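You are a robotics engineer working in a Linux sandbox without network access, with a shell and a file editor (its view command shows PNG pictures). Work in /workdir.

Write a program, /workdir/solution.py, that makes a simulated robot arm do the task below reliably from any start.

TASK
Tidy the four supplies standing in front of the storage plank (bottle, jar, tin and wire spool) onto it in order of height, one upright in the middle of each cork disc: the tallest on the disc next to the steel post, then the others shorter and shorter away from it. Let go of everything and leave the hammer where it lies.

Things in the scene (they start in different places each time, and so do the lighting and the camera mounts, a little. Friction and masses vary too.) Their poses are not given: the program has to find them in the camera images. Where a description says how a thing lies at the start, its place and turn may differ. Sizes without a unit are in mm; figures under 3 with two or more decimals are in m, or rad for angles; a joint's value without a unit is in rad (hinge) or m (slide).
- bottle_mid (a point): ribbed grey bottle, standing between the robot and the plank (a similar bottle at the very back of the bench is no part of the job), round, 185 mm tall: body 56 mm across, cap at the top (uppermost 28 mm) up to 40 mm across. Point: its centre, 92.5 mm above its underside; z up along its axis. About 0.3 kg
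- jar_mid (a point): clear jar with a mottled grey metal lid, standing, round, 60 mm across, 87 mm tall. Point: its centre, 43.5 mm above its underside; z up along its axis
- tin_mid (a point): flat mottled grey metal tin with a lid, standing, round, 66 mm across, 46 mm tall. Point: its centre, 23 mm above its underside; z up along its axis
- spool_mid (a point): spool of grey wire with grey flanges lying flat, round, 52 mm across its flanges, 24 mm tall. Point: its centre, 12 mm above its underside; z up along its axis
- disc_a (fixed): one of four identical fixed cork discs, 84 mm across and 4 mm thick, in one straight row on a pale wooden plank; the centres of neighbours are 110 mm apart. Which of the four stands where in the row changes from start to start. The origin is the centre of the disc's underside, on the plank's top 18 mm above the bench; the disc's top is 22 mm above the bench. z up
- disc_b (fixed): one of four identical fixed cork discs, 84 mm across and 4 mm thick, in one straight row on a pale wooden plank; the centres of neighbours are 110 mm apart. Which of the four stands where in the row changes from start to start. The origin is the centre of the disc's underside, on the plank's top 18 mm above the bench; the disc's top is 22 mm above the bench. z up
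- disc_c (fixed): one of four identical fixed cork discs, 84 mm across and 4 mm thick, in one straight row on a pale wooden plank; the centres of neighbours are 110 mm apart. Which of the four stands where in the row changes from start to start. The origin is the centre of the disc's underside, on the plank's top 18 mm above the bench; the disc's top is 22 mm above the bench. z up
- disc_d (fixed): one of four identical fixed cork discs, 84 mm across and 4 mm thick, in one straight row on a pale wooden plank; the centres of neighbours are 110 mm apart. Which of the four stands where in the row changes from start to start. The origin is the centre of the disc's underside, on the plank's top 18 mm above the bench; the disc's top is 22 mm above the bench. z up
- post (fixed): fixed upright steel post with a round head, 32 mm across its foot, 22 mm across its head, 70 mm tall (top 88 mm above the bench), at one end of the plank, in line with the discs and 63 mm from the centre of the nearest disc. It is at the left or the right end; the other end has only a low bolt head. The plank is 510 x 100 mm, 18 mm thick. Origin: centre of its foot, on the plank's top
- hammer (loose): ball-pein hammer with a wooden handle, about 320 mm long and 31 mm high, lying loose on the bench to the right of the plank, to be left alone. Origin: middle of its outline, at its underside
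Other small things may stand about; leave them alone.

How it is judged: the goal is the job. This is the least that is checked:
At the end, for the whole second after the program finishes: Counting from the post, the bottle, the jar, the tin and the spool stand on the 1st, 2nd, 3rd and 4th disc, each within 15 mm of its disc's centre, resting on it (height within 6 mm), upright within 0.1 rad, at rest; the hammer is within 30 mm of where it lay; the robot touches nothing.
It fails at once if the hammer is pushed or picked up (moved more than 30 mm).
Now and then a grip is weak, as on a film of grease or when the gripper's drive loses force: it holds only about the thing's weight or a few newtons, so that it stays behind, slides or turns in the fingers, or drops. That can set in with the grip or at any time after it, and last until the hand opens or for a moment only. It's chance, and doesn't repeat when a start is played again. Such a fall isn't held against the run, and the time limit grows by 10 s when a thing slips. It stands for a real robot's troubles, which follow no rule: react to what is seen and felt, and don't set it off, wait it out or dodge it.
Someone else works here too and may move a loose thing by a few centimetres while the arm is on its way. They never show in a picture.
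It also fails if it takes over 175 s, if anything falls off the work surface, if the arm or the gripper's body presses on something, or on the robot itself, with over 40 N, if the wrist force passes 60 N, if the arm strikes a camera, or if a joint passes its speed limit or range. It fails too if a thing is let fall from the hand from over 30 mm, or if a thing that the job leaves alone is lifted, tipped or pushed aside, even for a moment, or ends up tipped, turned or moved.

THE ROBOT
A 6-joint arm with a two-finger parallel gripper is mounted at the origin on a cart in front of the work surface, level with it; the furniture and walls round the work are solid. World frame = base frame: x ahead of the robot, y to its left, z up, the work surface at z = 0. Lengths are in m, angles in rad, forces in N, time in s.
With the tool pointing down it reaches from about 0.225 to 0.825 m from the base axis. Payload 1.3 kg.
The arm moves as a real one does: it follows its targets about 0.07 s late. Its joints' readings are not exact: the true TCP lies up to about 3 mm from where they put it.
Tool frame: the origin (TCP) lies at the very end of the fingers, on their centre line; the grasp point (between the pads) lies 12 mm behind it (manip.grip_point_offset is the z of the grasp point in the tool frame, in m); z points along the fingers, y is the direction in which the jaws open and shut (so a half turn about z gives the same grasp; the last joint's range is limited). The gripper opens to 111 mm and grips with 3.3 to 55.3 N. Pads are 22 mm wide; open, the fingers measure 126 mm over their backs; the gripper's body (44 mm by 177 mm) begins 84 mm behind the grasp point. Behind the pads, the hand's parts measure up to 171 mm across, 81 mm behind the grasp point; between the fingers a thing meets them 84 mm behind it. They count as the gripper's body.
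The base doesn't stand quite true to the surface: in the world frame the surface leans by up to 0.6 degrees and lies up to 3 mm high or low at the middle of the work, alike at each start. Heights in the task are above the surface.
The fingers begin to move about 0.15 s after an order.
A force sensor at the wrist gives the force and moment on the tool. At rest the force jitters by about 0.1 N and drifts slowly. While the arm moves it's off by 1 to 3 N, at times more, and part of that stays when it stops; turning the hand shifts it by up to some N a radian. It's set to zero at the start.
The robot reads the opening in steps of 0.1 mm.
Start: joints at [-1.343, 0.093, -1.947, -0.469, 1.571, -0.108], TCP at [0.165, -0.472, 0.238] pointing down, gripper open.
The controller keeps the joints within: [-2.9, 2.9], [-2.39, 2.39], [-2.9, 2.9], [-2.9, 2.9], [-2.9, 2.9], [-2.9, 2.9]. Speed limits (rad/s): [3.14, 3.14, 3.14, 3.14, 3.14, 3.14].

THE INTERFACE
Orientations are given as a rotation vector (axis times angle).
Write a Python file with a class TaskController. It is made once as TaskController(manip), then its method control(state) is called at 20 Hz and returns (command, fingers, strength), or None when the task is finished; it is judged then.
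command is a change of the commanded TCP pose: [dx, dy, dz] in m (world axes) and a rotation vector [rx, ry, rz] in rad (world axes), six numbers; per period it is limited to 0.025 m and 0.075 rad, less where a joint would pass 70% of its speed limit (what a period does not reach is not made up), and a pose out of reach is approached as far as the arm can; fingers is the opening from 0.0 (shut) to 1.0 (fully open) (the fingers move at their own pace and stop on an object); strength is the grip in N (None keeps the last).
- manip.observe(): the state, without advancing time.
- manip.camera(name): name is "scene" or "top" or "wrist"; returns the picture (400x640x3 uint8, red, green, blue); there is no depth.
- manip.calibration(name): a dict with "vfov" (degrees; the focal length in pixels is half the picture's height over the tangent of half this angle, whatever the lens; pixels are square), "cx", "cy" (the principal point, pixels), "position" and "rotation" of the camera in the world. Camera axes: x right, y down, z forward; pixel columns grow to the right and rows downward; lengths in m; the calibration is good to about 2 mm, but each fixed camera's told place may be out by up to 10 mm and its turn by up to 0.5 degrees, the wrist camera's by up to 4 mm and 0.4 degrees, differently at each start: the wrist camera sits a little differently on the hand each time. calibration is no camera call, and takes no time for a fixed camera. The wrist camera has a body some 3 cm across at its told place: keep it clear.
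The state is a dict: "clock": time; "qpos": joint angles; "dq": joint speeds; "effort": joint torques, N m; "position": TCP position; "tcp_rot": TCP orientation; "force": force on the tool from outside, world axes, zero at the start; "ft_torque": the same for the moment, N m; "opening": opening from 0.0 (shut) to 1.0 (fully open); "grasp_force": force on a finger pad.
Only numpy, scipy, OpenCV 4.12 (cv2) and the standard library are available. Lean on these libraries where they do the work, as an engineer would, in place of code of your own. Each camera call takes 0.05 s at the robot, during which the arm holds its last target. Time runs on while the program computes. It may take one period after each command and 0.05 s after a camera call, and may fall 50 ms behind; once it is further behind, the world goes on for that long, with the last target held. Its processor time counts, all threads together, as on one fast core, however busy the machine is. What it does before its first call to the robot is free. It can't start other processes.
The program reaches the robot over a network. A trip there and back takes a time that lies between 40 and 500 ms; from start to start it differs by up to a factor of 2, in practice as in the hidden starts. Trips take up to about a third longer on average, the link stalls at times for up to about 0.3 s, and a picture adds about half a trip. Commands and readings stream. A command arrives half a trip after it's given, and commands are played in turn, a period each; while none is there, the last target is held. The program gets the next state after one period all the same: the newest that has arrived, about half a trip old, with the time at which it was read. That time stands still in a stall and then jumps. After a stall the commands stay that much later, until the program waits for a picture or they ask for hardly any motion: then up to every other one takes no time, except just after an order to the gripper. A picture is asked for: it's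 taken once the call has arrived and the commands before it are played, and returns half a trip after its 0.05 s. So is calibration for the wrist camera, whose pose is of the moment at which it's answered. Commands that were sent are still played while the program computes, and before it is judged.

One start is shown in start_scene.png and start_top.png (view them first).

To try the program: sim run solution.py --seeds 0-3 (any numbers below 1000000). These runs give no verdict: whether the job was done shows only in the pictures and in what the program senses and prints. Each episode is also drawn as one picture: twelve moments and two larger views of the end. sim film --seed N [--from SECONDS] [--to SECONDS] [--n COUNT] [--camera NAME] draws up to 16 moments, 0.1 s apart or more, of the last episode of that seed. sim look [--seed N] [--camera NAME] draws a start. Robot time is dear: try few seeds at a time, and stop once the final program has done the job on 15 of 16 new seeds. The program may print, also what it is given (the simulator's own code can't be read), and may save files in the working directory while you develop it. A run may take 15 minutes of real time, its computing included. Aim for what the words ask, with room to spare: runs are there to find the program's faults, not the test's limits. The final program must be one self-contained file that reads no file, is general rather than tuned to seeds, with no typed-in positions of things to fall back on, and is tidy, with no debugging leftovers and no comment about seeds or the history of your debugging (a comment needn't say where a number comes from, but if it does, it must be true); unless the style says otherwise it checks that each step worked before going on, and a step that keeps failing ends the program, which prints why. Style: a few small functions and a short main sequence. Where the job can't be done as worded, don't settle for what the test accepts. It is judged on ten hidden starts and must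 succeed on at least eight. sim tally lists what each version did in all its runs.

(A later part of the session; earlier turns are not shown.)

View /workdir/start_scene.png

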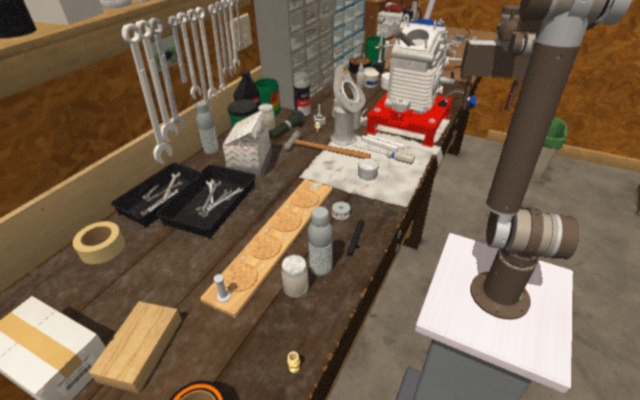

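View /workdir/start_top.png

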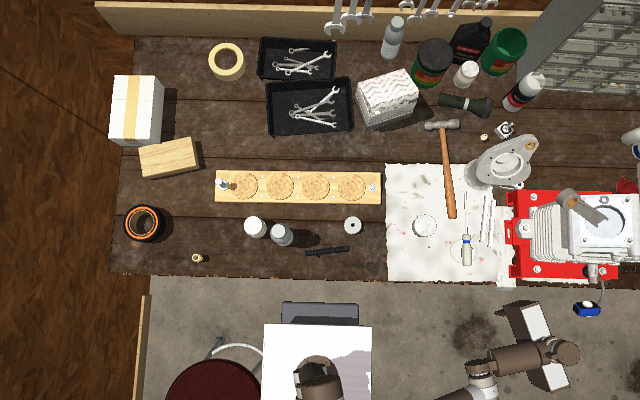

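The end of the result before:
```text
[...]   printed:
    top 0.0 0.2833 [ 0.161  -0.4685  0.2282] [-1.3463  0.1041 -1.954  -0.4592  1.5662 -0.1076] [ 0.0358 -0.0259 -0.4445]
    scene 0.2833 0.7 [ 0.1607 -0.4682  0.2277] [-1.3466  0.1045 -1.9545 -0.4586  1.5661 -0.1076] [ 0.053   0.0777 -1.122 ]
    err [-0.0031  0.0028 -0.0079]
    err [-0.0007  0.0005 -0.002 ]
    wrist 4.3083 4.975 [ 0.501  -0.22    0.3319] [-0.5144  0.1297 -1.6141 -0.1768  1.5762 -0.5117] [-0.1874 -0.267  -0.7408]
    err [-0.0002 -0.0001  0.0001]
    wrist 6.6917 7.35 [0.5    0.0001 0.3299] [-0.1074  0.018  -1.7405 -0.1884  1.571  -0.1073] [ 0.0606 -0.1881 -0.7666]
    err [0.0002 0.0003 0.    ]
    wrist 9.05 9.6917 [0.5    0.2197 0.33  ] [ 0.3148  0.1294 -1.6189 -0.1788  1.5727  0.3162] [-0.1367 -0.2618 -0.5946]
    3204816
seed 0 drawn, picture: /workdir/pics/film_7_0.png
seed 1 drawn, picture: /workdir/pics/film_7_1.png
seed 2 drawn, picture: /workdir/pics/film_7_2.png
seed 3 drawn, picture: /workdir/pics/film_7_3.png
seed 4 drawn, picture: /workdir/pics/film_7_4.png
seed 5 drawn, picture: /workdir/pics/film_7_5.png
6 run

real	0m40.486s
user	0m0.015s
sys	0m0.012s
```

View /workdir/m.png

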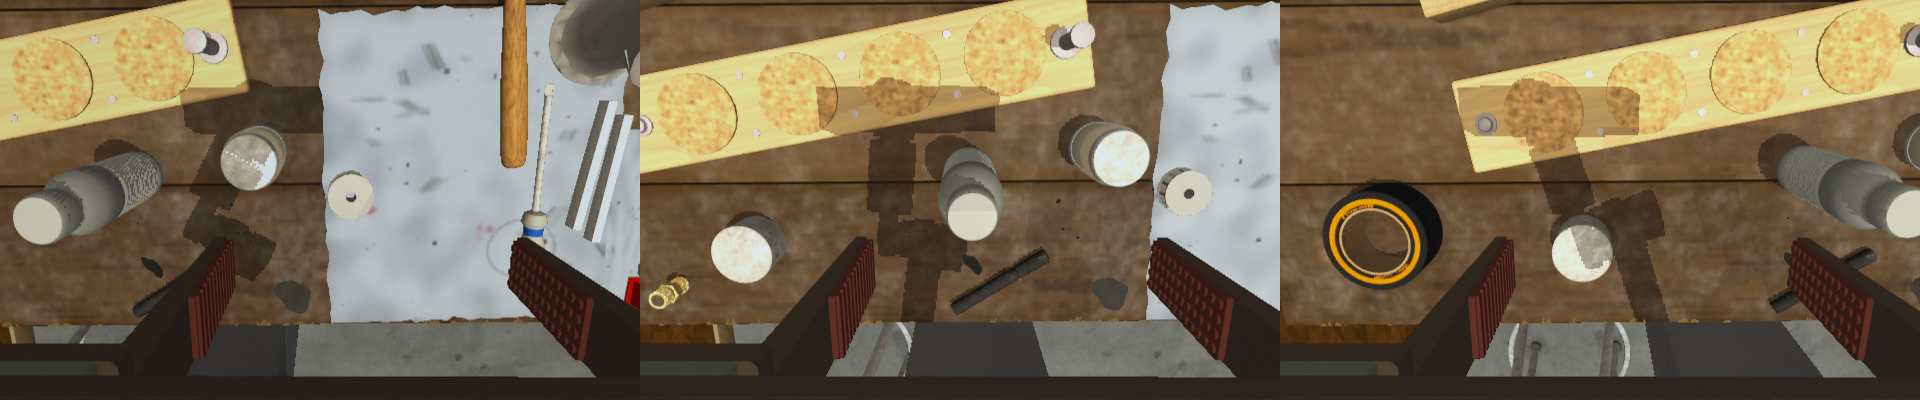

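```bash
cd /workdir; cat > t1.py <<'E'
import pickle,glob,cv2,numpy as np
from scipy.spatial.transform import Rotation as R
V=pickle.load(open(glob.glob('d/sv*')[0],'rb'))
def proj(c,P):
    q=(P-c['position'])@R.from_rotvec(c['rotation']).as_matrix(); f=200/np.tan(np.radians(c['vfov'])/2)
    return q[...,:2]/q[...,2:]*f+[c['cx'],c['cy']]
X,Y=np.meshgrid(np.arange(.7,.2,-.001),np.arange(.48,-.48,-.001),indexing='ij')
O=[]
for n,im,c,st in V:
    uv=proj(c,np.dstack([X,Y,X*0+.02])).astype('f4')
    o=cv2.remap(im,uv,None,cv2.INTER_CUBIC); o[::100]=(0,255,0); o[:,80::100]=(0,255,0); O.append(o)
O.append(cv2.resize(V[2][1][130:255,:240],None,fx=4,fy=4,interpolation=cv2.INTER_CUBIC))
cv2.imwrite('m.png',np.vstack([np.hstack(O[i:i+2]) for i in (0,2,4)])[...,::-1])
E
python3 t1.py
```

View /workdir/m.png

View /workdir/pics/film_7_5.png

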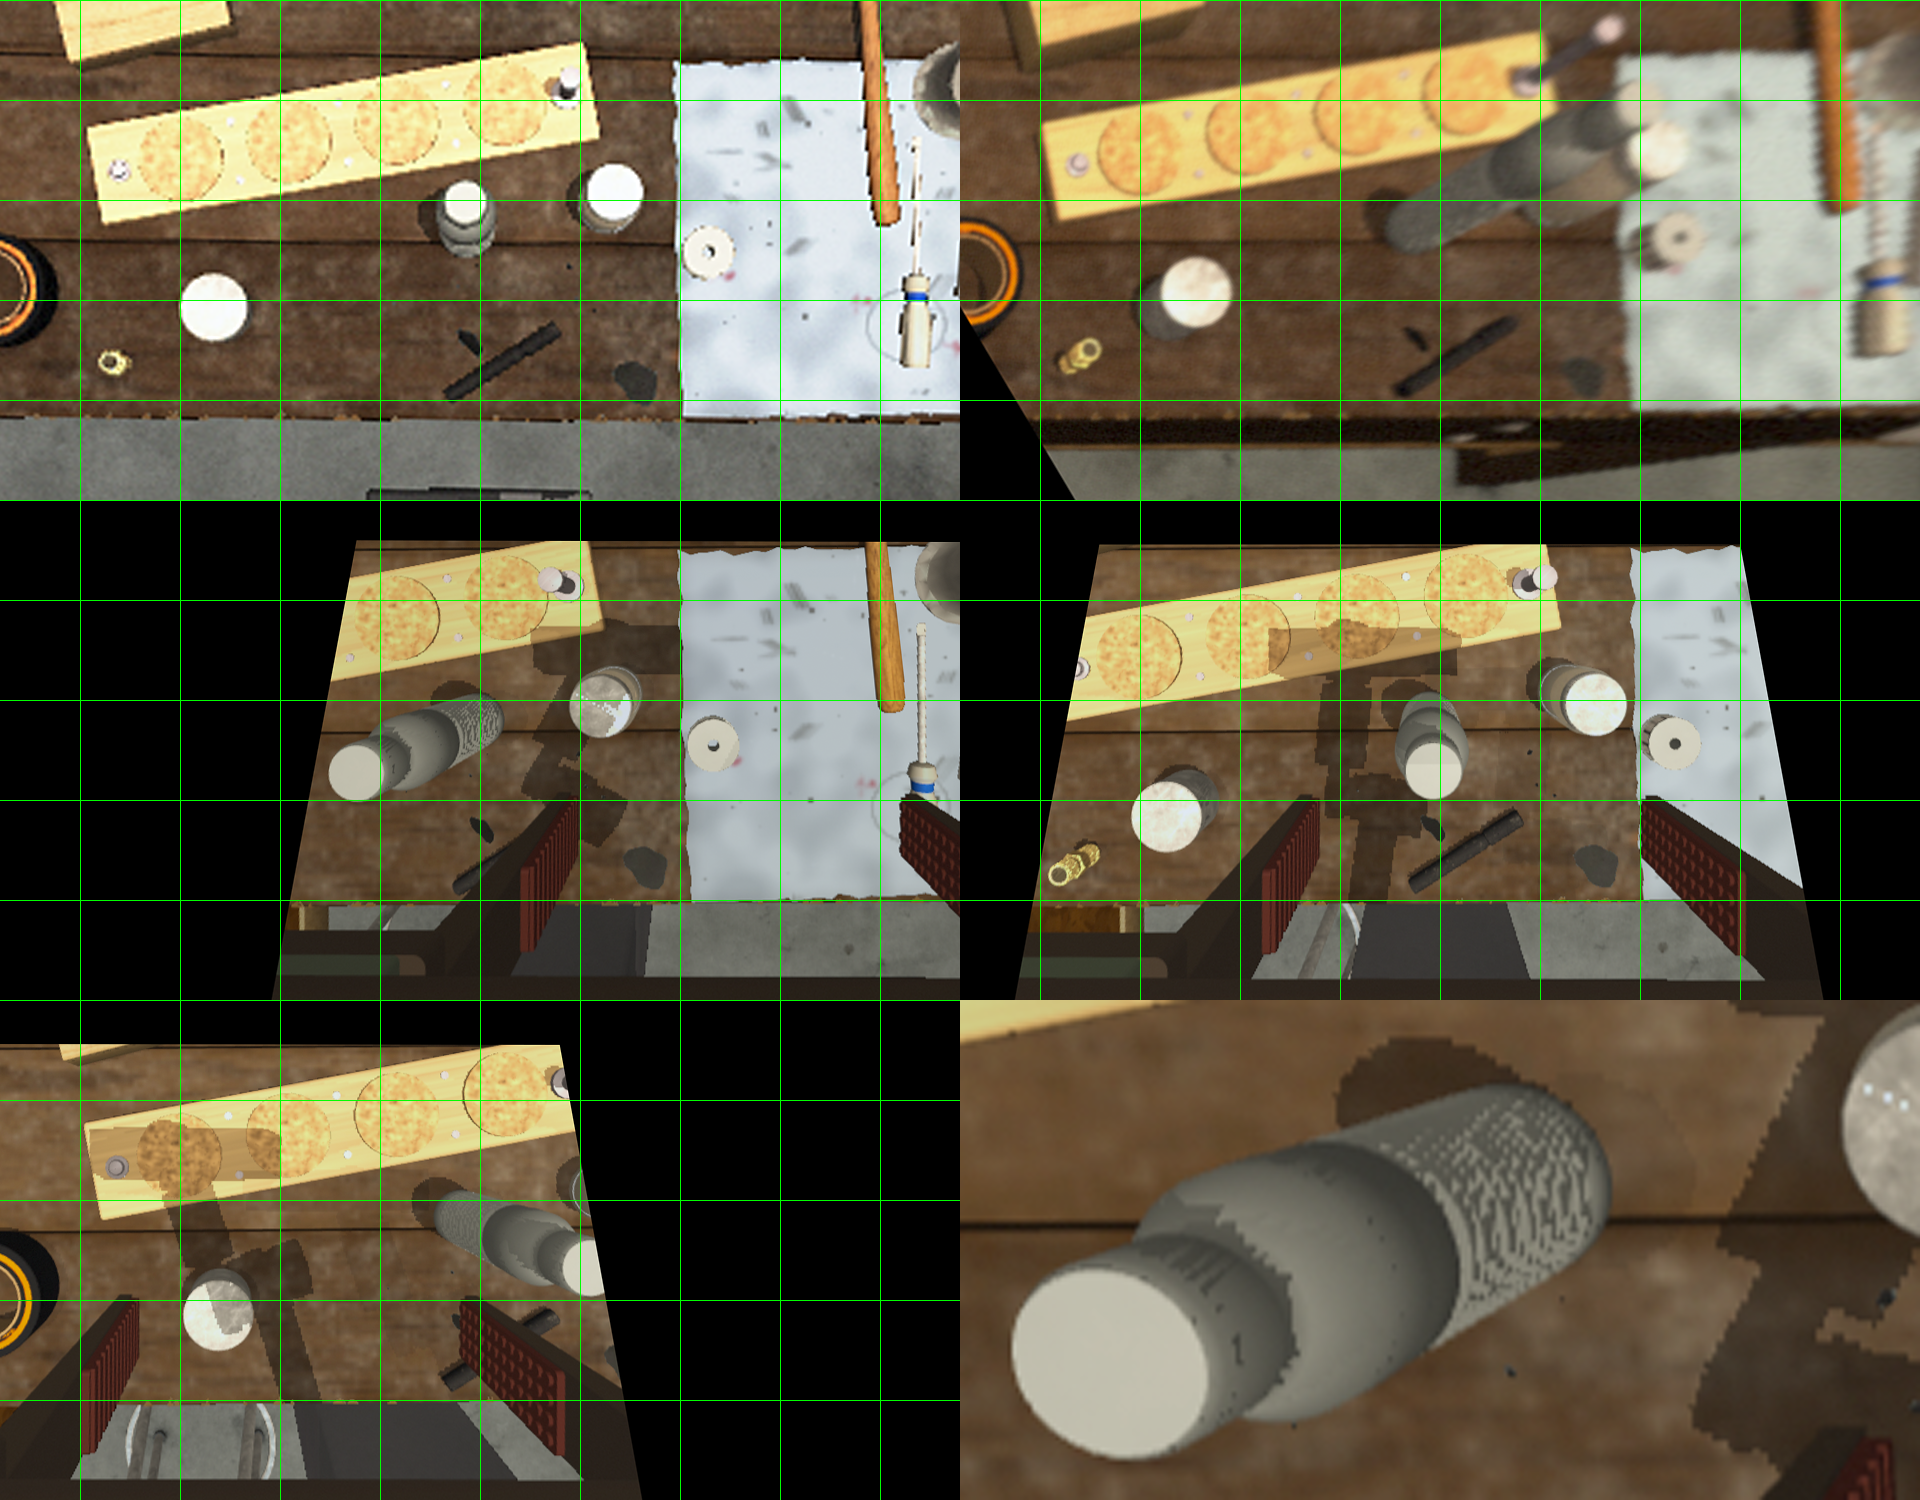

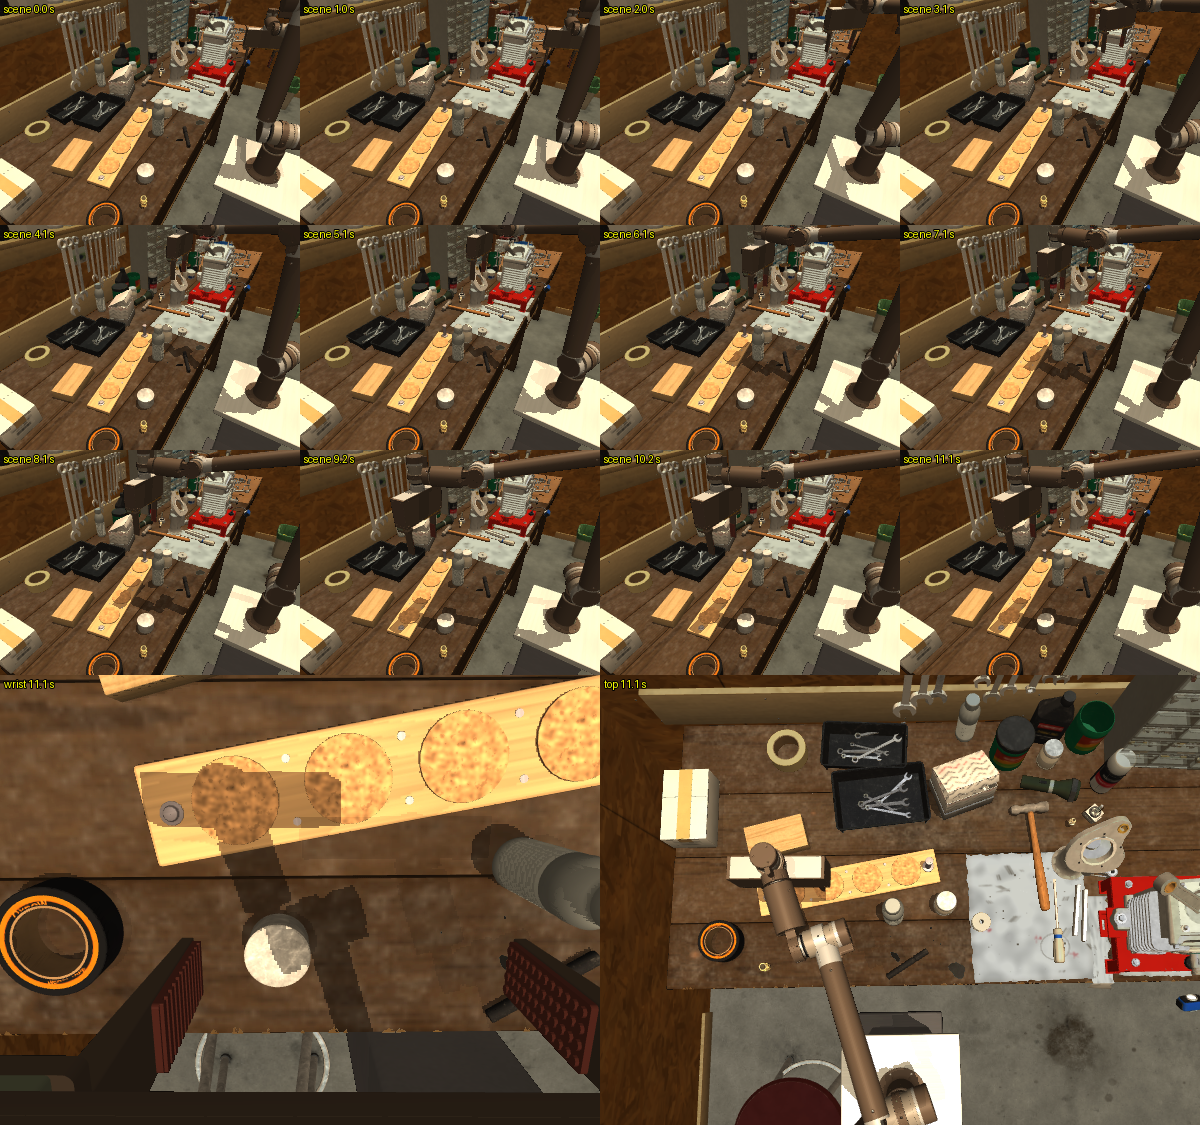

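```bash
cd /workdir; cat > solution.py <<'E'
"""Stand the bottle, jar, tin and spool on the cork discs, tallest next to the post.

Lids and discs are level circles of known size and height, and are found as such in
the pictures. Each supply is gripped from above, carried low round the others, set
down by touch and looked at again. A hand pose is (x, y, z, yaw), tool pointing down.
Whatever moves the robot is a generator that yields one command per period.
"""
from dataclasses import dataclass, replace

import cv2
import numpy as np
from scipy.optimize import least_squares
from scipy.spatial.transform import Rotation


@dataclass(frozen=True)
class Supply:
    name: str
    height: float
    radius: float
    lid_radius: float  # of the flat top face
    grip_width: float
    grip_depth: float  # of the fingertips below the top


SUPPLIES = (Supply("bottle", 0.185, 0.028, 0.018, 0.040, 0.027),
            Supply("jar", 0.087, 0.030, 0.027, 0.060, 0.032),
            Supply("tin", 0.046, 0.033, 0.033, 0.066, 0.028),
            Supply("spool", 0.024, 0.026, 0.026, 0.052, 0.017))

PLANK_HALF = np.array([0.255, 0.050])
PLANK_TOP, DISC_TOP, DISC_RADIUS = 0.018, 0.022, 0.042
DISC_STATIONS = (0.165, 0.055, -0.055, -0.165)  # along the plank, towards the post
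POST_STATION, POST_TOP, POST_FOOT, POST_HEAD = 0.228, 0.088, 0.016, 0.011

BENCH_MIDDLE, BENCH_HALF = (0.48, 0.0), (0.25, 0.46)  # the area that is searched
SURVEY_Z, TRAVEL_Z = 0.38, 0.25
SURVEY_POSES = ((0.46, -0.26, SURVEY_Z, -1.4), (0.52, -0.10, SURVEY_Z, -0.1),
                (0.50, 0.12, SURVEY_Z, 0.1), (0.44, 0.26, SURVEY_Z, 1.4))

JAW_SPAN, JAW_PLAY, GRIP_FORCE = 0.111, 0.028, 30.0
HOVER = 0.022  # fingertips above a lid for a close look
CARRY_LIFTS = (0.034, 0.060, 0.100, 0.125, 0.220)  # the lowest that is free is used
CLUTTER_TOP = 0.05  # height assumed for things that are no part of the job
CENTRED = 0.007  # a supply further than this from its disc's centre is placed anew
ATTEMPTS = 5


class Failure(Exception):
    """The job cannot go on."""


# ---------------------------------------------------------------- pictures

@dataclass(frozen=True)
class View:
    camera: str
    image: np.ndarray
    focal: float
    centre: np.ndarray
    position: np.ndarray
    rotation: np.ndarray

    def project(self, points):
        local = (points - self.position) @ self.rotation
        return self.focal * local[..., :2] / np.maximum(local[..., 2:], 1e-3) + self.centre

    def sample(self, points):
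        """The colours seen at a 2-D array of world points."""
        return cv2.remap(self.image, self.project(points).astype(np.float32), None,
                         cv2.INTER_LINEAR).astype(np.float32)

    def remounted(self, mount):
        """This view with the camera shifted and turned in its own axes."""
        return replace(self, position=self.position + self.rotation @ mount[:3],
                       rotation=self.rotation @ Rotation.from_rotvec(mount[3:]).as_matrix())


def take_view(manip, camera):
    image, told = manip.camera(camera), manip.calibration(camera)
    focal = image.shape[0] / 2 / np.tan(np.radians(told["vfov"]) / 2)
    return View(camera, image, focal, np.array([told["cx"], told["cy"]]),
                np.array(told["position"]), Rotation.from_rotvec(told["rotation"]).as_matrix())


def level_grid(middle, half, z, step):
    """World points of a level patch: x grows along the columns, y along the rows."""
    counts = np.round(np.broadcast_to(half, 2) / step)
    x, y = np.meshgrid(*(m + step * np.arange(-n, n + 1) for m, n in zip(middle, counts)))
    return np.dstack([x, y, np.full_like(x, z)])


def peak(grid, scores):
    best = np.unravel_index(scores.argmax(), scores.shape)
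    return grid[best][:2], scores[best]


def heading(angle):
    return np.stack([np.cos(angle), np.sin(angle)], axis=-1)


def turned(xy, angle):
    return xy[..., :1] * heading(angle) + xy[..., 1:2] * heading(angle + np.pi / 2)


def saturation(colours):
    return cv2.cvtColor(colours, cv2.COLOR_RGB2HSV)[..., 1]


def circle_scores(view, grid, radius, grey):
    """For each grid point, how well (0 to 1) edges follow a circle about it."""
    pixels = radius / (grid[0, 1, 0] - grid[0, 0, 0])
    patch = view.sample(grid)
    shade = cv2.GaussianBlur(np.log(patch + 30), (0, 0), 0.8)
    gx, gy = (cv2.Sobel(shade, -1, *order, scale=1 / 8) for order in ((1, 0), (0, 1)))
    xx, yy, xy = (product @ np.ones(3, np.float32) for product in (gx * gx, gy * gy, gx * gy))
    energy = xx + yy + 0.001
    reach = int(pixels) + 3
    v, u = np.mgrid[-reach:reach + 1, -reach:reach + 1]
    ring = np.exp(-(np.hypot(u, v) - pixels) ** 2)
    ring = ring / ring.sum() * np.exp(2j * np.arctan2(v, u))
    scores = (cv2.filter2D((xx - yy) / energy, -1, ring.real, borderType=cv2.BORDER_CONSTANT)
              + cv2.filter2D(2 * xy / energy, -1, ring.imag, borderType=cv2.BORDER_CONSTANT))
    if grey:
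        pale = (saturation(patch) < 0.3) & (patch[..., 1] > 70)
        scores *= cv2.blur(pale.astype(np.float32), (int(1.3 * pixels) | 1,) * 2)
    return np.maximum(scores, 0)


def find_circle(view, guess, radius, within, grey=True):
    """The centre of a level circle near the point `guess`, or None if none is seen."""
    step = 0.001 if view.position[2] - guess[2] < 0.3 else 0.0015
    grid = level_grid(guess[:2], within + radius + 0.004, guess[2], step)
    near = np.linalg.norm(grid - guess, axis=-1) <= within
    middle, score = peak(grid, circle_scores(view, grid, radius, grey) * near)
    if score < (0.4 if grey else 0.25):
        return None
    spokes = heading(np.linspace(0, 2 * np.pi, 72, endpoint=False))
    radii = radius + step * np.linspace(-2.5, 2.5, 21)
    rays = view.sample(np.insert(middle + spokes[:, None] * radii[:, None], 2, guess[2], axis=-1))
    contrast = np.linalg.norm(cv2.Sobel(rays, -1, 1, 0, ksize=5), axis=-1)
    rim = middle + spokes * radii[contrast.argmax(axis=1), None]
    fit = least_squares(lambda c: np.linalg.norm(rim - c[:2], axis=1) - c[2],
                        [*middle, radius], loss="cauchy", f_scale=step / 2)
    return np.append(fit.x[:2], guess[2])


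def agreed_circle(views, middle, half, z, radius):
    """Where most views agree on a grey circle at height z, and how strongly."""
    grid = level_grid(middle, half, z, 0.002)
    votes = 0
    for view in views:
        slack = {"wrist": 7, "top": 15, "scene": 19}[view.camera]
        votes += cv2.dilate(circle_scores(view, grid, radius, grey=True) ** 2,
                            cv2.getStructuringElement(cv2.MORPH_ELLIPSE, (slack, slack)))
    return peak(grid, cv2.GaussianBlur(votes, (0, 0), 1.5))


def along(plank, station):
    """A point on the centre line of a plank (x, y, direction)."""
    return plank[:2] + station * heading(plank[2])


def find_plank(top):
    """Rough (x, y, direction) of the plank: a yellowish rectangle of its size."""
    step = 0.004
    grid = level_grid(BENCH_MIDDLE, BENCH_HALF, PLANK_TOP, step)
    patch = top.sample(grid)
    wood = ((saturation(patch) > 0.2) & (patch[..., 0] > 160)).astype(np.float32)
    stencil = level_grid((0, 0), 0.29, 0, step)
    matches = []
    for angle in np.radians(np.arange(55, 126, 1.5)):
        outside = (np.abs(turned(stencil, -angle)) - PLANK_HALF).max(axis=-1)
        kernel = (2.0 * (outside < 0) - (outside < 0.015)) / (outside < 0).sum()
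        middle, score = peak(grid, cv2.filter2D(wood, -1, kernel, borderType=cv2.BORDER_CONSTANT))
        matches.append((score, *middle, angle))
    score, *plank = max(matches)
    if score < 0.5:
        raise Failure("the plank is not to be seen")
    return np.array(plank)


def find_clutter(top):
    """Outline points of what is black or brightly coloured, unlike bench and cloth."""
    grid = level_grid(BENCH_MIDDLE, BENCH_HALF, 0.01, 0.002)
    patch = cv2.GaussianBlur(top.sample(grid), (0, 0), 1)
    tint, light = saturation(patch), patch.max(axis=-1)
    black = (tint < 0.6 * np.median(tint)) & (light < 0.8 * np.median(light))
    coloured = (tint > 0.25) & (light > 1.7 * np.median(light))
    mask = cv2.morphologyEx(np.uint8(black | coloured), cv2.MORPH_OPEN, np.ones((3, 3)))
    outlines, _ = cv2.findContours(mask, cv2.RETR_EXTERNAL, cv2.CHAIN_APPROX_NONE)
    columns, rows = np.vstack(outlines)[::4, 0].T
    return grid[rows, columns, :2]


# ---------------------------------------------------------------- the bench

class Bench:
    """What is known of the bench, and of the wrist camera that looks at it."""

    def __init__(self, top, scene, wrist_views):
        self.mount = np.zeros(6)  # correction of the wrist camera's told pose
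        self.lean = np.zeros(3)  # the surface's slope in x and y, and its height
        self.plank = plank_from_top = find_plank(top)
        self.places = {}
        for supply in SUPPLIES:
            self.search(supply, [top, scene, *wrist_views])
        self.adjust(wrist_views)
        top = replace(top, position=top.position + [*(self.plank - plank_from_top)[:2], 0])
        self.face_post([top] + [view.remounted(self.mount) for view in wrist_views])
        clutter = find_clutter(top)
        apart = [np.linalg.norm(clutter - xy, axis=1) > s.radius + 0.008 for s, xy in self.places.items()]
        self.clutter = clutter[np.all(apart, axis=0) & (self.off_plank(clutter) > 0.01)]

    def point(self, xy, height):
        """The world point at a height above the surface."""
        return np.append(xy, height + self.lean @ np.append(xy - BENCH_MIDDLE, 1))

    def off_plank(self, xy):
        """Distance from the plank's outline, negative inside it."""
        return (np.abs(turned(xy - self.plank[:2], -self.plank[2])) - PLANK_HALF).max(axis=-1)

    def floor(self, xy):
        return DISC_TOP if self.off_plank(xy) < 0 else 0.0

    def lid(self, supply):
        xy = self.places[supply]
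        return self.point(xy, self.floor(xy) + supply.height)

    def disc(self, supply):
        return along(self.plank, DISC_STATIONS[SUPPLIES.index(supply)])

    def miss(self, supply):
        return np.linalg.norm(self.places[supply] - self.disc(supply))

    def search(self, supply, views):
        """Find a supply anywhere on the bench or the plank."""
        found = [agreed_circle(views, BENCH_MIDDLE, BENCH_HALF, floor + supply.height, supply.lid_radius)
                 for floor in ((0, DISC_TOP) if supply in self.places else (0,))]
        self.places[supply], votes = max(found, key=lambda place: place[1])
        if votes < 0.5:
            raise Failure(f"the {supply.name} is not to be seen standing anywhere")

    def track(self, supply, view):
        """Find a supply again near its last place; tells whether it was seen."""
        for within in (0.07, 0.02):  # the second pass is at the new place's height
            lid = find_circle(view, self.lid(supply), supply.lid_radius, within)
            if lid is None or any(self.overlaps(view, lid, other) for other in SUPPLIES if other != supply):
                return False
            same_floor = self.floor(lid[:2]) == self.floor(self.places[supply])
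            self.places[supply] = lid[:2]
            if same_floor:
                break
        return True

    def overlaps(self, view, point, supply):
        """Whether a point appears in the middle of this supply's lid."""
        return np.linalg.norm(view.project(point) - view.project(self.lid(supply))) < 15

    def adjust(self, views):
        """Fit places, plank, surface and camera mount to the wrist views together."""
        def marks():
            return ([self.lid(s) for s in SUPPLIES] + [self.point(self.disc(s), DISC_TOP) for s in SUPPLIES])

        sizes = [(s.lid_radius, 0.018, True) for s in SUPPLIES] + [(DISC_RADIUS, 0.04, False)] * 4
        sightings = [(view, i, view.project(centre)) for view in views for i, mark in enumerate(marks())
                     if (centre := find_circle(view, mark, *sizes[i])) is not None]
        if len({i for _, i, _ in sightings if i >= len(SUPPLIES)}) < 3:
            raise Failure("the cork discs are not to be seen")
        spread = np.array([0.002] * 3 + [0.004] * 3 + [0.006, 0.006, 0.002])

        def errors(x):
            self.mount, self.lean, self.plank = x[:6], x[6:9], x[9:12]
            self.places = dict(zip(SUPPLIES, x[12:].reshape(-1, 2)))
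            points = marks()
            pixels = [view.remounted(self.mount).project(points[i]) - seen for view, i, seen in sightings]
            return np.append(np.ravel(pixels) / 0.7, x[:9] / spread)

        start = np.concatenate([self.mount, self.lean, self.plank, *self.places.values()])
        errors(least_squares(errors, start, loss="soft_l1", x_scale=0.003, ftol=1e-4).x)

    def face_post(self, views):
        """Let the plank's direction point at the end where the post stands."""
        ahead, behind = (sum(agreed_circle(views, along(self.plank, station), 0.024, z, radius)[1]
                             for z, radius in ((POST_TOP - 0.003, POST_HEAD), (PLANK_TOP + 0.003, POST_FOOT)))
                         for station in (POST_STATION, -POST_STATION))
        if behind > ahead:
            self.plank = self.plank + [0, 0, np.pi]

    def obstacles(self, but):
        """The post and the other supplies as upright cylinders (x, y, top, radius)."""
        post = [*self.point(along(self.plank, POST_STATION), POST_TOP), POST_HEAD]
        return np.array([post] + [[*self.lid(s), s.radius] for s in SUPPLIES if s != but])

    def low_obstacles(self):
        """The clutter and the plank as upright cylinders."""
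        plank = [[*along(self.plank, s), DISC_TOP, PLANK_HALF[1]] for s in np.linspace(-0.23, 0.23, 24)]
        return np.array(plank + [[*xy, CLUTTER_TOP, 0.003] for xy in self.clutter])


# ---------------------------------------------------------------- planning

def hand_shape(supply, loaded=False):
    """The hand as upright cylinders (x, y, underside, radius) about the TCP at yaw 0."""
    finger = (supply.grip_width + JAW_PLAY) / 2
    parts = [(0, side * (finger + out), z, radius) for side in (-1, 1)
             for out, z, radius in ((0.002, 0, 0.012), (0.012, 0.045, 0.016))]
    parts += [(0, y, 0.09, 0.03) for y in np.linspace(-0.068, 0.068, 5)]  # body
    parts += [(0.071, 0.018, 0.14, 0.025), (0.04, 0.01, 0.14, 0.025)]  # camera and bracket
    if loaded:
        parts.append((0, 0, supply.grip_depth - supply.height, supply.radius))
    return np.array(parts)


def clearance(poses, shape, obstacles):
    """For each hand pose, the least sideways gap to an obstacle that it doesn't pass over."""
    poses = poses[..., None, :]
    centres = poses[..., :2] + turned(shape, poses[..., 3])
    gaps = np.linalg.norm(centres[..., None, :] - obstacles[:, :2], axis=-1) - shape[:, 3:] - obstacles[:, 3]
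    over = (poses[..., 2] + shape[:, 2])[..., None] > obstacles[:, 2] + 0.011
    return np.where(over, np.inf, gaps).min(axis=(-1, -2))


def choose_yaws(bench, supply, yaw_now):
    """The hand's yaws for gripping and for placing: room first, then least turning."""
    def options(lid, obstacles):
        yaws = np.radians(np.arange(-180, 181, 7.5))
        yaws = yaws[np.abs(yaws - np.arctan2(lid[1], lid[0])) < 2.55]  # the last joint's range
        poses = np.array([[*lid[:2], lid[2] - supply.grip_depth, yaw] for yaw in yaws])
        gaps = [clearance(poses, hand_shape(supply), group) for group in obstacles]
        return yaws, (np.maximum(0.03 - np.array(gaps), 0) ** 2).sum(axis=0) / 0.007 ** 2

    tall = bench.obstacles(supply)
    grips, grip_cost = options(bench.lid(supply), [tall, bench.low_obstacles()])
    puts, put_cost = options(bench.point(bench.disc(supply), DISC_TOP + supply.height), [tall])
    cost = (grip_cost + 0.3 * np.abs(grips - yaw_now))[:, None] + put_cost + np.abs(grips[:, None] - puts)
    i, j = np.unravel_index(cost.argmin(), cost.shape)
    return grips[i], puts[j]


def plan_carry(bench, supply, start, goal):
    """Three hand poses from above `start` to above `goal`, as low as there is room.

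    The way is short and keeps off clutter and the plank's edge, where a dropped supply would topple.
    """
    vias = np.vstack([level_grid((0.46, 0), (0.16, 0.34), 0, 0.02)[..., :2].reshape(-1, 2), start[:2], goal[:2]])
    shares = np.linspace(0, 1, 20)[:, None]
    for lift in CARRY_LIFTS:
        def raised(xy, yaw):
            return np.append(bench.point(xy, lift + supply.height - supply.grip_depth), yaw)

        first, last = raised(start[:2], start[3]), raised(goal[:2], goal[3])
        ways = np.array([[first, raised(via, goal[3]), last] for via in vias])
        legs = np.diff(ways, axis=1)
        poses = ways[:, :2, None] + legs[:, :, None] * shares
        gaps = clearance(poses, hand_shape(supply, loaded=True), bench.obstacles(supply))
        needed = min(0.018, gaps[0, 0, 0] - 0.002, gaps[0, -1, -1] - 0.002)
        free = gaps.min(axis=(1, 2)) >= needed
        if free.any():
            xy = poses[free, ..., :2]
            uneven = ((bench.off_plank(xy) < supply.radius + 0.012)
                      | (KDTree(bench.clutter).query(xy)[0] < supply.radius + 0.012))
            toll = 1 + 3 * uneven + 2 * (gaps[free] < 0.035)
            cost = (toll.mean(axis=2) * np.linalg.norm(legs[free, :, :2], axis=-1)).sum(axis=1)
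            return ways[free][cost.argmin()]
    raise Failure(f"there is no free way for the {supply.name}")


# ---------------------------------------------------------------- the arm

def pointing_down(yaw):
    return Rotation.from_euler("xz", [np.pi, yaw])


class Arm:
    def __init__(self, manip):
        self.manip = manip
        self.state = manip.observe()
        self.jaws = JAW_SPAN

    @property
    def pose(self):
        x_axis = Rotation.from_rotvec(self.state["tcp_rot"]).apply([1, 0, 0])
        yaw = np.arctan2(x_axis[1], x_axis[0])
        by_joints = self.state["qpos"][0] - self.state["qpos"][5]
        return np.append(self.state["position"], np.unwrap([by_joints, yaw])[1])

    @property
    def width(self):
        return self.state["opening"] * JAW_SPAN

    def command(self, change=(0.0,) * 6):
        return np.array(change), self.jaws / JAW_SPAN, GRIP_FORCE

    def settle(self):
        """Wait until all commands have been played and the arm is still."""
        self.manip.calibration("wrist")  # answered only after the commands before it
        for _ in range(30):
            yield self.command()
            if np.abs(self.state["dq"]).max() < 0.015:
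                return

    def glide(self, goal, speed, alarm=None):
        """One smooth straight move; tells whether it ran to its end without an alarm."""
        start = self.pose
        change = goal - start
        tilt = (pointing_down(start[3]).inv() * Rotation.from_rotvec(self.state["tcp_rot"])).as_rotvec()
        distance = np.linalg.norm(change[:3])
        seconds = max(distance / speed, abs(change[3]) / 0.85, 2.5 * np.sqrt(distance), 0.1)
        shares = (1 - np.cos(np.linspace(0, np.pi, int(20 * seconds) + 2))) / 2
        turns = [pointing_down(start[3] + s * change[3]) * Rotation.from_rotvec((1 - s) * tilt) for s in shares]
        for share, before, after in zip(np.diff(shares), turns, turns[1:]):
            if alarm and alarm():
                yield from self.settle()
                return False
            yield self.command([*(share * change[:3]), *(after * before.inv()).as_rotvec()])
        yield from self.settle()
        return not (alarm and alarm())

    def move(self, goal, speed=0.25, tolerance=0.012, alarm=None):
        """Glide until the goal is reached; tells whether there was no alarm."""
        for _ in range(4):
            if not (yield from self.glide(np.array(goal), speed, alarm)):
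                return False
            error = np.linalg.norm((self.pose - goal) * [1, 1, 1, 0.05])
            if error < tolerance:
                break
        if error > 0.012:
            raise Failure(f"the arm does not reach {np.round(goal, 3)}")
        return True

    def rise(self, z):
        if self.pose[2] < z - 0.005:
            yield from self.move([*self.pose[:2], z, self.pose[3]])

    def travel(self, goal):
        """Go to a pose above everything on the bench."""
        yield from self.rise(TRAVEL_Z)
        yield from self.move(goal)

    def set_jaws(self, width):
        """Order an opening and wait until the fingers have stopped."""
        self.jaws = width
        for _ in range(6):
            yield self.command()
        yield from self.settle()
        for _ in range(20):
            before, since = self.width, self.state["clock"]
            while self.state["clock"] < since + 0.12:
                yield self.command()
            if abs(self.width - before) < 0.0003:
                return

    def bump_alarm(self):
        """An alarm for a push on the tool."""
        rest = self.state["force"].copy()
        return lambda: np.linalg.norm(self.state["force"] - rest) > 8

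    def touch_down(self, lowest):
        """Step down until something bears the load; tells whether it did above `lowest`."""
        hanging = self.state["force"][2]
        for _ in range(int((self.pose[2] - lowest) / 0.0015) + 1):
            for _ in range(3):
                yield self.command([0, 0, -0.0005, 0, 0, 0])
            yield from self.settle()
            if self.state["force"][2] - hanging > 3:
                return True
        return False


# ---------------------------------------------------------------- the job

def look(arm, bench):
    return take_view(arm.manip, "wrist").remounted(bench.mount)


def survey(arm):
    """Wrist views of the whole work area."""
    views = []
    arm.jaws = JAW_SPAN
    for pose in SURVEY_POSES:
        yield from arm.move(pose, tolerance=0.02)
        views.append(take_view(arm.manip, "wrist"))
    return views


def look_over(arm, bench, supply):
    """From above a supply, bring its place and those of the others in view up to date."""
    yaw, _ = choose_yaws(bench, supply, arm.pose[3])
    yield from arm.rise(TRAVEL_Z)
    arm.jaws = JAW_SPAN
    yield from arm.move([*bench.places[supply], max(TRAVEL_Z, supply.height + 0.13), yaw])
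    view = look(arm, bench)
    if supply not in [s for s in SUPPLIES if bench.track(s, view)]:
        print(f"searching for the {supply.name}")
        views = yield from survey(arm)
        bench.search(supply, [view.remounted(bench.mount) for view in views])


def hover(arm, bench, supply):
    """Bring the open fingers just over a supply; returns the yaw to place it with, or None."""
    for _ in range(3):
        lid = bench.lid(supply)
        grip_yaw, put_yaw = choose_yaws(bench, supply, arm.pose[3])
        if np.linalg.norm(arm.pose[:2] - lid[:2]) > 0.01 or abs(arm.pose[3] - grip_yaw) > 0.15:
            yield from arm.travel([*lid[:2], TRAVEL_Z, grip_yaw])
        arm.jaws = supply.grip_width + JAW_PLAY
        if not (yield from arm.move([*lid[:2], lid[2] + HOVER, grip_yaw], 0.15, alarm=arm.bump_alarm())):
            return None
        if not bench.track(supply, look(arm, bench)):
            return None
        if np.linalg.norm(bench.lid(supply) - lid) < 0.006:
            return put_yaw
    return None


def grip(arm, bench, supply):
    """Go down round a supply and close on it; tells whether it is between the fingers."""
    goal = np.append(bench.lid(supply) - [0, 0, supply.grip_depth], arm.pose[3])
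    if not (yield from arm.move(goal, 0.05, 0.002, arm.bump_alarm())):
        return False
    yield from arm.set_jaws(0)
    return abs(arm.width - supply.grip_width) < 0.008


def lid_in_hand(arm, bench, supply):
    """Where the held supply's lid appears, from the TCP at yaw 0; None if it isn't there."""
    view, pose = look(arm, bench), arm.pose
    lid = find_circle(view, pose[:3] + [0, 0, supply.grip_depth], supply.lid_radius, 0.012)
    return None if lid is None else turned(lid - pose[:3], -pose[3])


def carry(arm, bench, supply, put_yaw):
    """Take the gripped supply to just over its disc; stops and returns False if it slips."""
    seat, width = lid_in_hand(arm, bench, supply), arm.width
    if seat is None:
        return False
    bumped = arm.bump_alarm()
    goal = np.append(bench.point(bench.disc(supply) - turned(seat, put_yaw),
                                 DISC_TOP + supply.height - supply.grip_depth + 0.004), put_yaw)
    for pose in plan_carry(bench, supply, arm.pose, goal):
        if not (yield from arm.move(pose, 0.1, alarm=lambda: bumped() or abs(arm.width - width) > 0.002)):
            return False
        now = lid_in_hand(arm, bench, supply)
        if now is None or np.linalg.norm(now - seat) > 0.002:
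            return False
    return (yield from arm.move(goal, 0.06, 0.0015, arm.bump_alarm()))


def put_down(arm, bench, supply):
    """Set down what is still in the fingers, let go and draw back."""
    if arm.jaws == 0:
        bench.places[supply] = arm.pose[:2]
        if arm.width > supply.grip_width / 2:
            if not (yield from arm.touch_down(bench.lid(supply)[2] - supply.grip_depth - 0.006)):
                print(f"the {supply.name} was not felt to touch down")
    yield from arm.set_jaws(max(supply.grip_width + JAW_PLAY, arm.width))
    yield from arm.rise(bench.lid(supply)[2] + HOVER)


def tidy(arm, bench, supply):
    """Put one supply on its disc, trying again until it is seen to stand there."""
    for _ in range(ATTEMPTS):
        yield from look_over(arm, bench, supply)
        if bench.miss(supply) < CENTRED:
            return
        put_yaw = yield from hover(arm, bench, supply)
        if put_yaw is None:
            print(f"lost sight of the {supply.name}")
            continue
        if not (yield from grip(arm, bench, supply)):
            print(f"missed the {supply.name}")
        elif not (yield from carry(arm, bench, supply, put_yaw)):
            print(f"the {supply.name} slipped")
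        yield from put_down(arm, bench, supply)
        if bench.track(supply, look(arm, bench)) and bench.miss(supply) < CENTRED:
            return
    raise Failure(f"the {supply.name} is not on its disc after {ATTEMPTS} tries")


def inspect(arm, bench):
    """Look at the whole plank; returns the supplies that aren't seen on their discs."""
    yield from arm.rise(TRAVEL_Z)
    arm.jaws = JAW_SPAN
    yield from arm.move([*(along(bench.plank, 0.03) - [0.03, 0]), SURVEY_Z, 0])
    view = look(arm, bench)
    return [s for s in SUPPLIES if not bench.track(s, view) or bench.miss(s) > CENTRED + 0.002]


def job(arm):
    top, scene = take_view(arm.manip, "top"), take_view(arm.manip, "scene")
    yield from arm.settle()
    yield from arm.move([0.25, -0.33, SURVEY_Z - 0.05, arm.pose[3]], tolerance=0.02)
    bench = Bench(top, scene, (yield from survey(arm)))
    untidy = SUPPLIES
    for _ in range(3):
        for supply in untidy:
            yield from tidy(arm, bench, supply)
        untidy = yield from inspect(arm, bench)
        if not untidy:
            print("done; off centre:", ", ".join(f"{s.name} {1000 * bench.miss(s):.1f} mm" for s in SUPPLIES))
            return
    raise Failure("not seen in place: " + ", ".join(s.name for s in untidy))


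class TaskController:
    def __init__(self, manip):
        cv2.setNumThreads(1)
        self.arm = Arm(manip)
        self.commands = job(self.arm)

    def control(self, state):
        self.arm.state = state
        try:
            return next(self.commands, None)
        except Failure as reason:
            print("stopped:", reason)
            return None
E
sed -i 's/^from scipy.spatial.transform/from scipy.spatial import KDTree\n&/; s/if error > 0.012:/if error > max(tolerance, 0.012):/' solution.py
cat > devtail.py <<'E'

# ---- dev logging
import pickle, time, inspect as _i
np.set_printoptions(precision=4,suppress=True,linewidth=160)
LOG={'views':[],'st':[],'ev':[]}; ARM=[None]
def ev(*a):
    LOG['ev'].append('%.1f '%ARM[0].state['clock']+' '.join(str(x) for x in a))
_p=print
def print(*a): _p('%.1f'%ARM[0].state['clock'],*a); ev('PRINT',*a)
_tv=take_view
def take_view(m,c):
    v=_tv(m,c); LOG['views'].append((ARM[0].state['clock'],dict(v.__dict__))); return v
def wrapg(n):
    f=globals()[n]
    def g(*a):
        r=yield from f(*a); ev(n,a[2].name,r,ARM[0].pose,'w %.4f'%ARM[0].width); return r
    globals()[n]=g
for n in ('look_over','hover','grip','carry','put_down'): wrapg(n)
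def wrapf(n):
    f=globals()[n]
    def g(*a):
        t=time.process_time(); r=f(*a); ev(n,'v%d'%(len(LOG['views'])-1),str(r).replace('\n',''),'cpu %.2f'%(time.process_time()-t)); return r
    globals()[n]=g
for n in ('lid_in_hand','plan_carry'): wrapf(n)
_B=Bench
class Bench(_B):
    def __init__(s,*a):
        t=time.process_time(); super().__init__(*a); ev('bench',s.mount,s.lean,s.plank,list(s.places.values()),time.process_time()-t)
    def track(s,sup,v,*a):
        o=s.places[sup]; r=super().track(sup,v,*a)
        if r: ev('  track v%d'%(len(LOG['views'])-1),sup.name,s.places[sup],'moved',(1000*(s.places[sup]-o)).round(1),'miss %.1f'%(1000*s.miss(sup)))
        if r and np.linalg.norm(s.places[sup]-o)>.008: print('moved',sup.name,(1000*(s.places[sup]-o)).round(),'v%d'%(len(LOG['views'])-1))
        return r
_T=TaskController
class TaskController(_T):
    def __init__(s,m): super().__init__(m); ARM[0]=s.arm
    def dump(s):
        k='%05d'%(int(abs(LOG['views'][0][1]['position'][0])*1e7)%100000); pickle.dump(LOG,open(f'd/r{k}.pkl','wb')); open(f'd/r{k}.txt','w').write('\n'.join(LOG['ev'])+'\n'); _p('log',k)
    def control(s,st):
        LOG['st'].append(st)
        try: r=super().control(st)
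        except BaseException: s.dump(); raise
        if r is None or (np.linalg.norm(st['force'])>45 or st['clock']>172) and not LOG.get('d'): LOG['d']=1; s.dump()
        return r
E
sed -i 's/, inspect as _i//' devtail.py
cat > t2.py <<'E'
import pickle,glob,time
from solution import *
import solution as S
np.set_printoptions(precision=4,suppress=True,linewidth=160)
V=[View(n,im,200/np.tan(np.radians(c['vfov'])/2),np.array([c['cx'],c['cy']]),c['position'],Rotation.from_rotvec(c['rotation']).as_matrix()) for n,im,c,st in pickle.load(open(glob.glob('d/sv*')[0],'rb'))]
a=S.agreed_circle
def ac(*x): r=a(*x); print('agreed',x[3:],r); return r
S.agreed_circle=ac
l=S.least_squares
def ls(f,x,**k):
    r=l(f,x,**k); print(np.array(x)[-3:],r.x[-3:],np.median(abs(r.fun)).round(5)) if len(x)==3 else print(r.fun.round(1)); return r
S.least_squares=ls
cv2.setNumThreads(1);t=time.process_time()
b=Bench(V[0],V[1],V[2:]); print(b.mount,b.lean,b.plank,len(b.clutter),time.process_time()-t)
for s in SUPPLIES:
    t=time.process_time();y=choose_yaws(b,s,0); print(y,time.process_time()-t,plan_carry(b,s,np.r_[b.lid(s),y[0]],np.r_[b.disc(s),0,y[1]]),time.process_time()-t); b.places[s]=b.disc(s)
E
python3 t2.py
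```

```text
agreed (0.185, 0.018) (array([0.478, 0.012]), np.float32(3.3364236))
agreed (0.087, 0.027) (array([ 0.506, -0.132]), np.float32(2.924044))
agreed (0.046, 0.033) (array([0.394, 0.26 ]), np.float32(3.8143852))
agreed (0.024, 0.026) (array([0.482, 0.014]), np.float32(1.3251979))
[0.4765 0.0105 0.018 ] [0.4767 0.0112 0.0182] 0.00019
[ 0.5045 -0.1305  0.027 ] [ 0.5043 -0.1313  0.0263] 0.00014
[0.482  0.0005 0.026 ] [0.4818 0.0007 0.0261] 0.00098
[0.5821 0.0803 0.042 ] [0.5823 0.0818 0.0424] 0.00024
[ 0.6027 -0.0265  0.042 ] [ 0.6024 -0.0263  0.0423] 0.00025
[0.478  0.0105 0.018 ] [0.4784 0.0107 0.0183] 6e-05
[ 0.506  -0.1305  0.027 ] [ 0.5061 -0.1314  0.0264] 0.00017
[0.394 0.26  0.033] [0.3938 0.2601 0.0332] 0.00011
[0.5438 0.2985 0.042 ] [0.5437 0.2999 0.0425] 0.00018
[0.5644 0.1902 0.042 ] [0.5641 0.1914 0.0424] 0.00015
[0.5836 0.0833 0.042 ] [0.5842 0.0831 0.0423] 0.00022
[ 0.6042 -0.025   0.042 ] [ 0.6044 -0.0252  0.0424] 0.00017
[0.481  0.0165 0.018 ] [0.4809 0.0168 0.0151] 0.00039
[0.3955 0.26   0.033 ] [0.395  0.2608 0.0333] 0.00012
[0.485  0.0215 0.026 ] [0.4843 0.0218 0.0265] 0.00028
[0.5453 0.3    0.042 ] [0.545  0.3008 0.0425] 0.00019
[0.5659 0.1932 0.042 ] [0.5653 0.1925 0.0424] 0.00015
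[0.5851 0.0848 0.042 ] [0.5857 0.0847 0.0423] 0.00019
[ 0.6057 -0.022   0.042 ] [ 0.6058 -0.0235  0.0422] 0.00023
[  0.2  -0.2   1.8  -0.2 -12.5   0.8  -0.7  -0.3  -1.   -0.3  -4.7  -0.5  -1.8   0.1   0.2   0.4   1.   -0.1   0.6   0.2  -0.    0.2  -1.2   0.5   1.2   1.1
  -0.2  -0.4  10.6  -0.4   1.7  -0.5   0.9  -0.3   0.2   0.2  -1.5   0.2  -0.    0.2  -0.8  -0.4   0.3   1.9   0.4   0.8  -0.9]
agreed (0.08499999999999999, 0.011) (array([0.5359, 0.3445]), np.float32(0.4774928))
agreed (0.020999999999999998, 0.016) (array([0.5339, 0.3625]), np.float32(0.176262))
agreed (0.08499999999999999, 0.011) (array([ 0.6145, -0.0883]), np.float32(1.0919719))
agreed (0.020999999999999998, 0.016) (array([ 0.6145, -0.0883]), np.float32(0.35743836))
[-0.      0.0003 -0.0017 -0.0016  0.0011  0.0077] [ 0.0025  0.0048 -0.0017] [0.5742 0.1361 4.8901] 228 0.882318022
(np.float64(0.0), np.float64(0.0)) 0.005021375999999744 [[ 0.4771  0.0128  0.1903  0.    ]
 [ 0.48    0.      0.1903  0.    ]
 [ 0.6034 -0.0263  0.1904  0.    ]] 0.11729900599999965
(np.float64(1.1780972450961724), np.float64(1.1780972450961724)) 0.004624935999999913 [[ 0.5037 -0.1326  0.0867  1.1781]
 [ 0.3     0.1     0.0873  1.1781]
 [ 0.584   0.082   0.0879  1.1781]] 0.06635285599999996
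(np.float64(-0.5235987755982988), np.float64(-0.5235987755982988)) 0.004367285000000276 [[ 0.3939  0.261   0.0513 -0.5236]
 [ 0.46    0.2     0.0512 -0.5236]
 [ 0.5645  0.1902  0.0514 -0.5236]] 0.06576531699999988
(np.float64(0.5235987755982988), np.float64(0.9162978572970231)) 0.004207425000000153 [[0.4815 0.0109 0.0393 0.5236]
 [0.4    0.28   0.0404 0.9163]
 [0.5451 0.2985 0.0408 0.9163]] 0.06112472000000002
```

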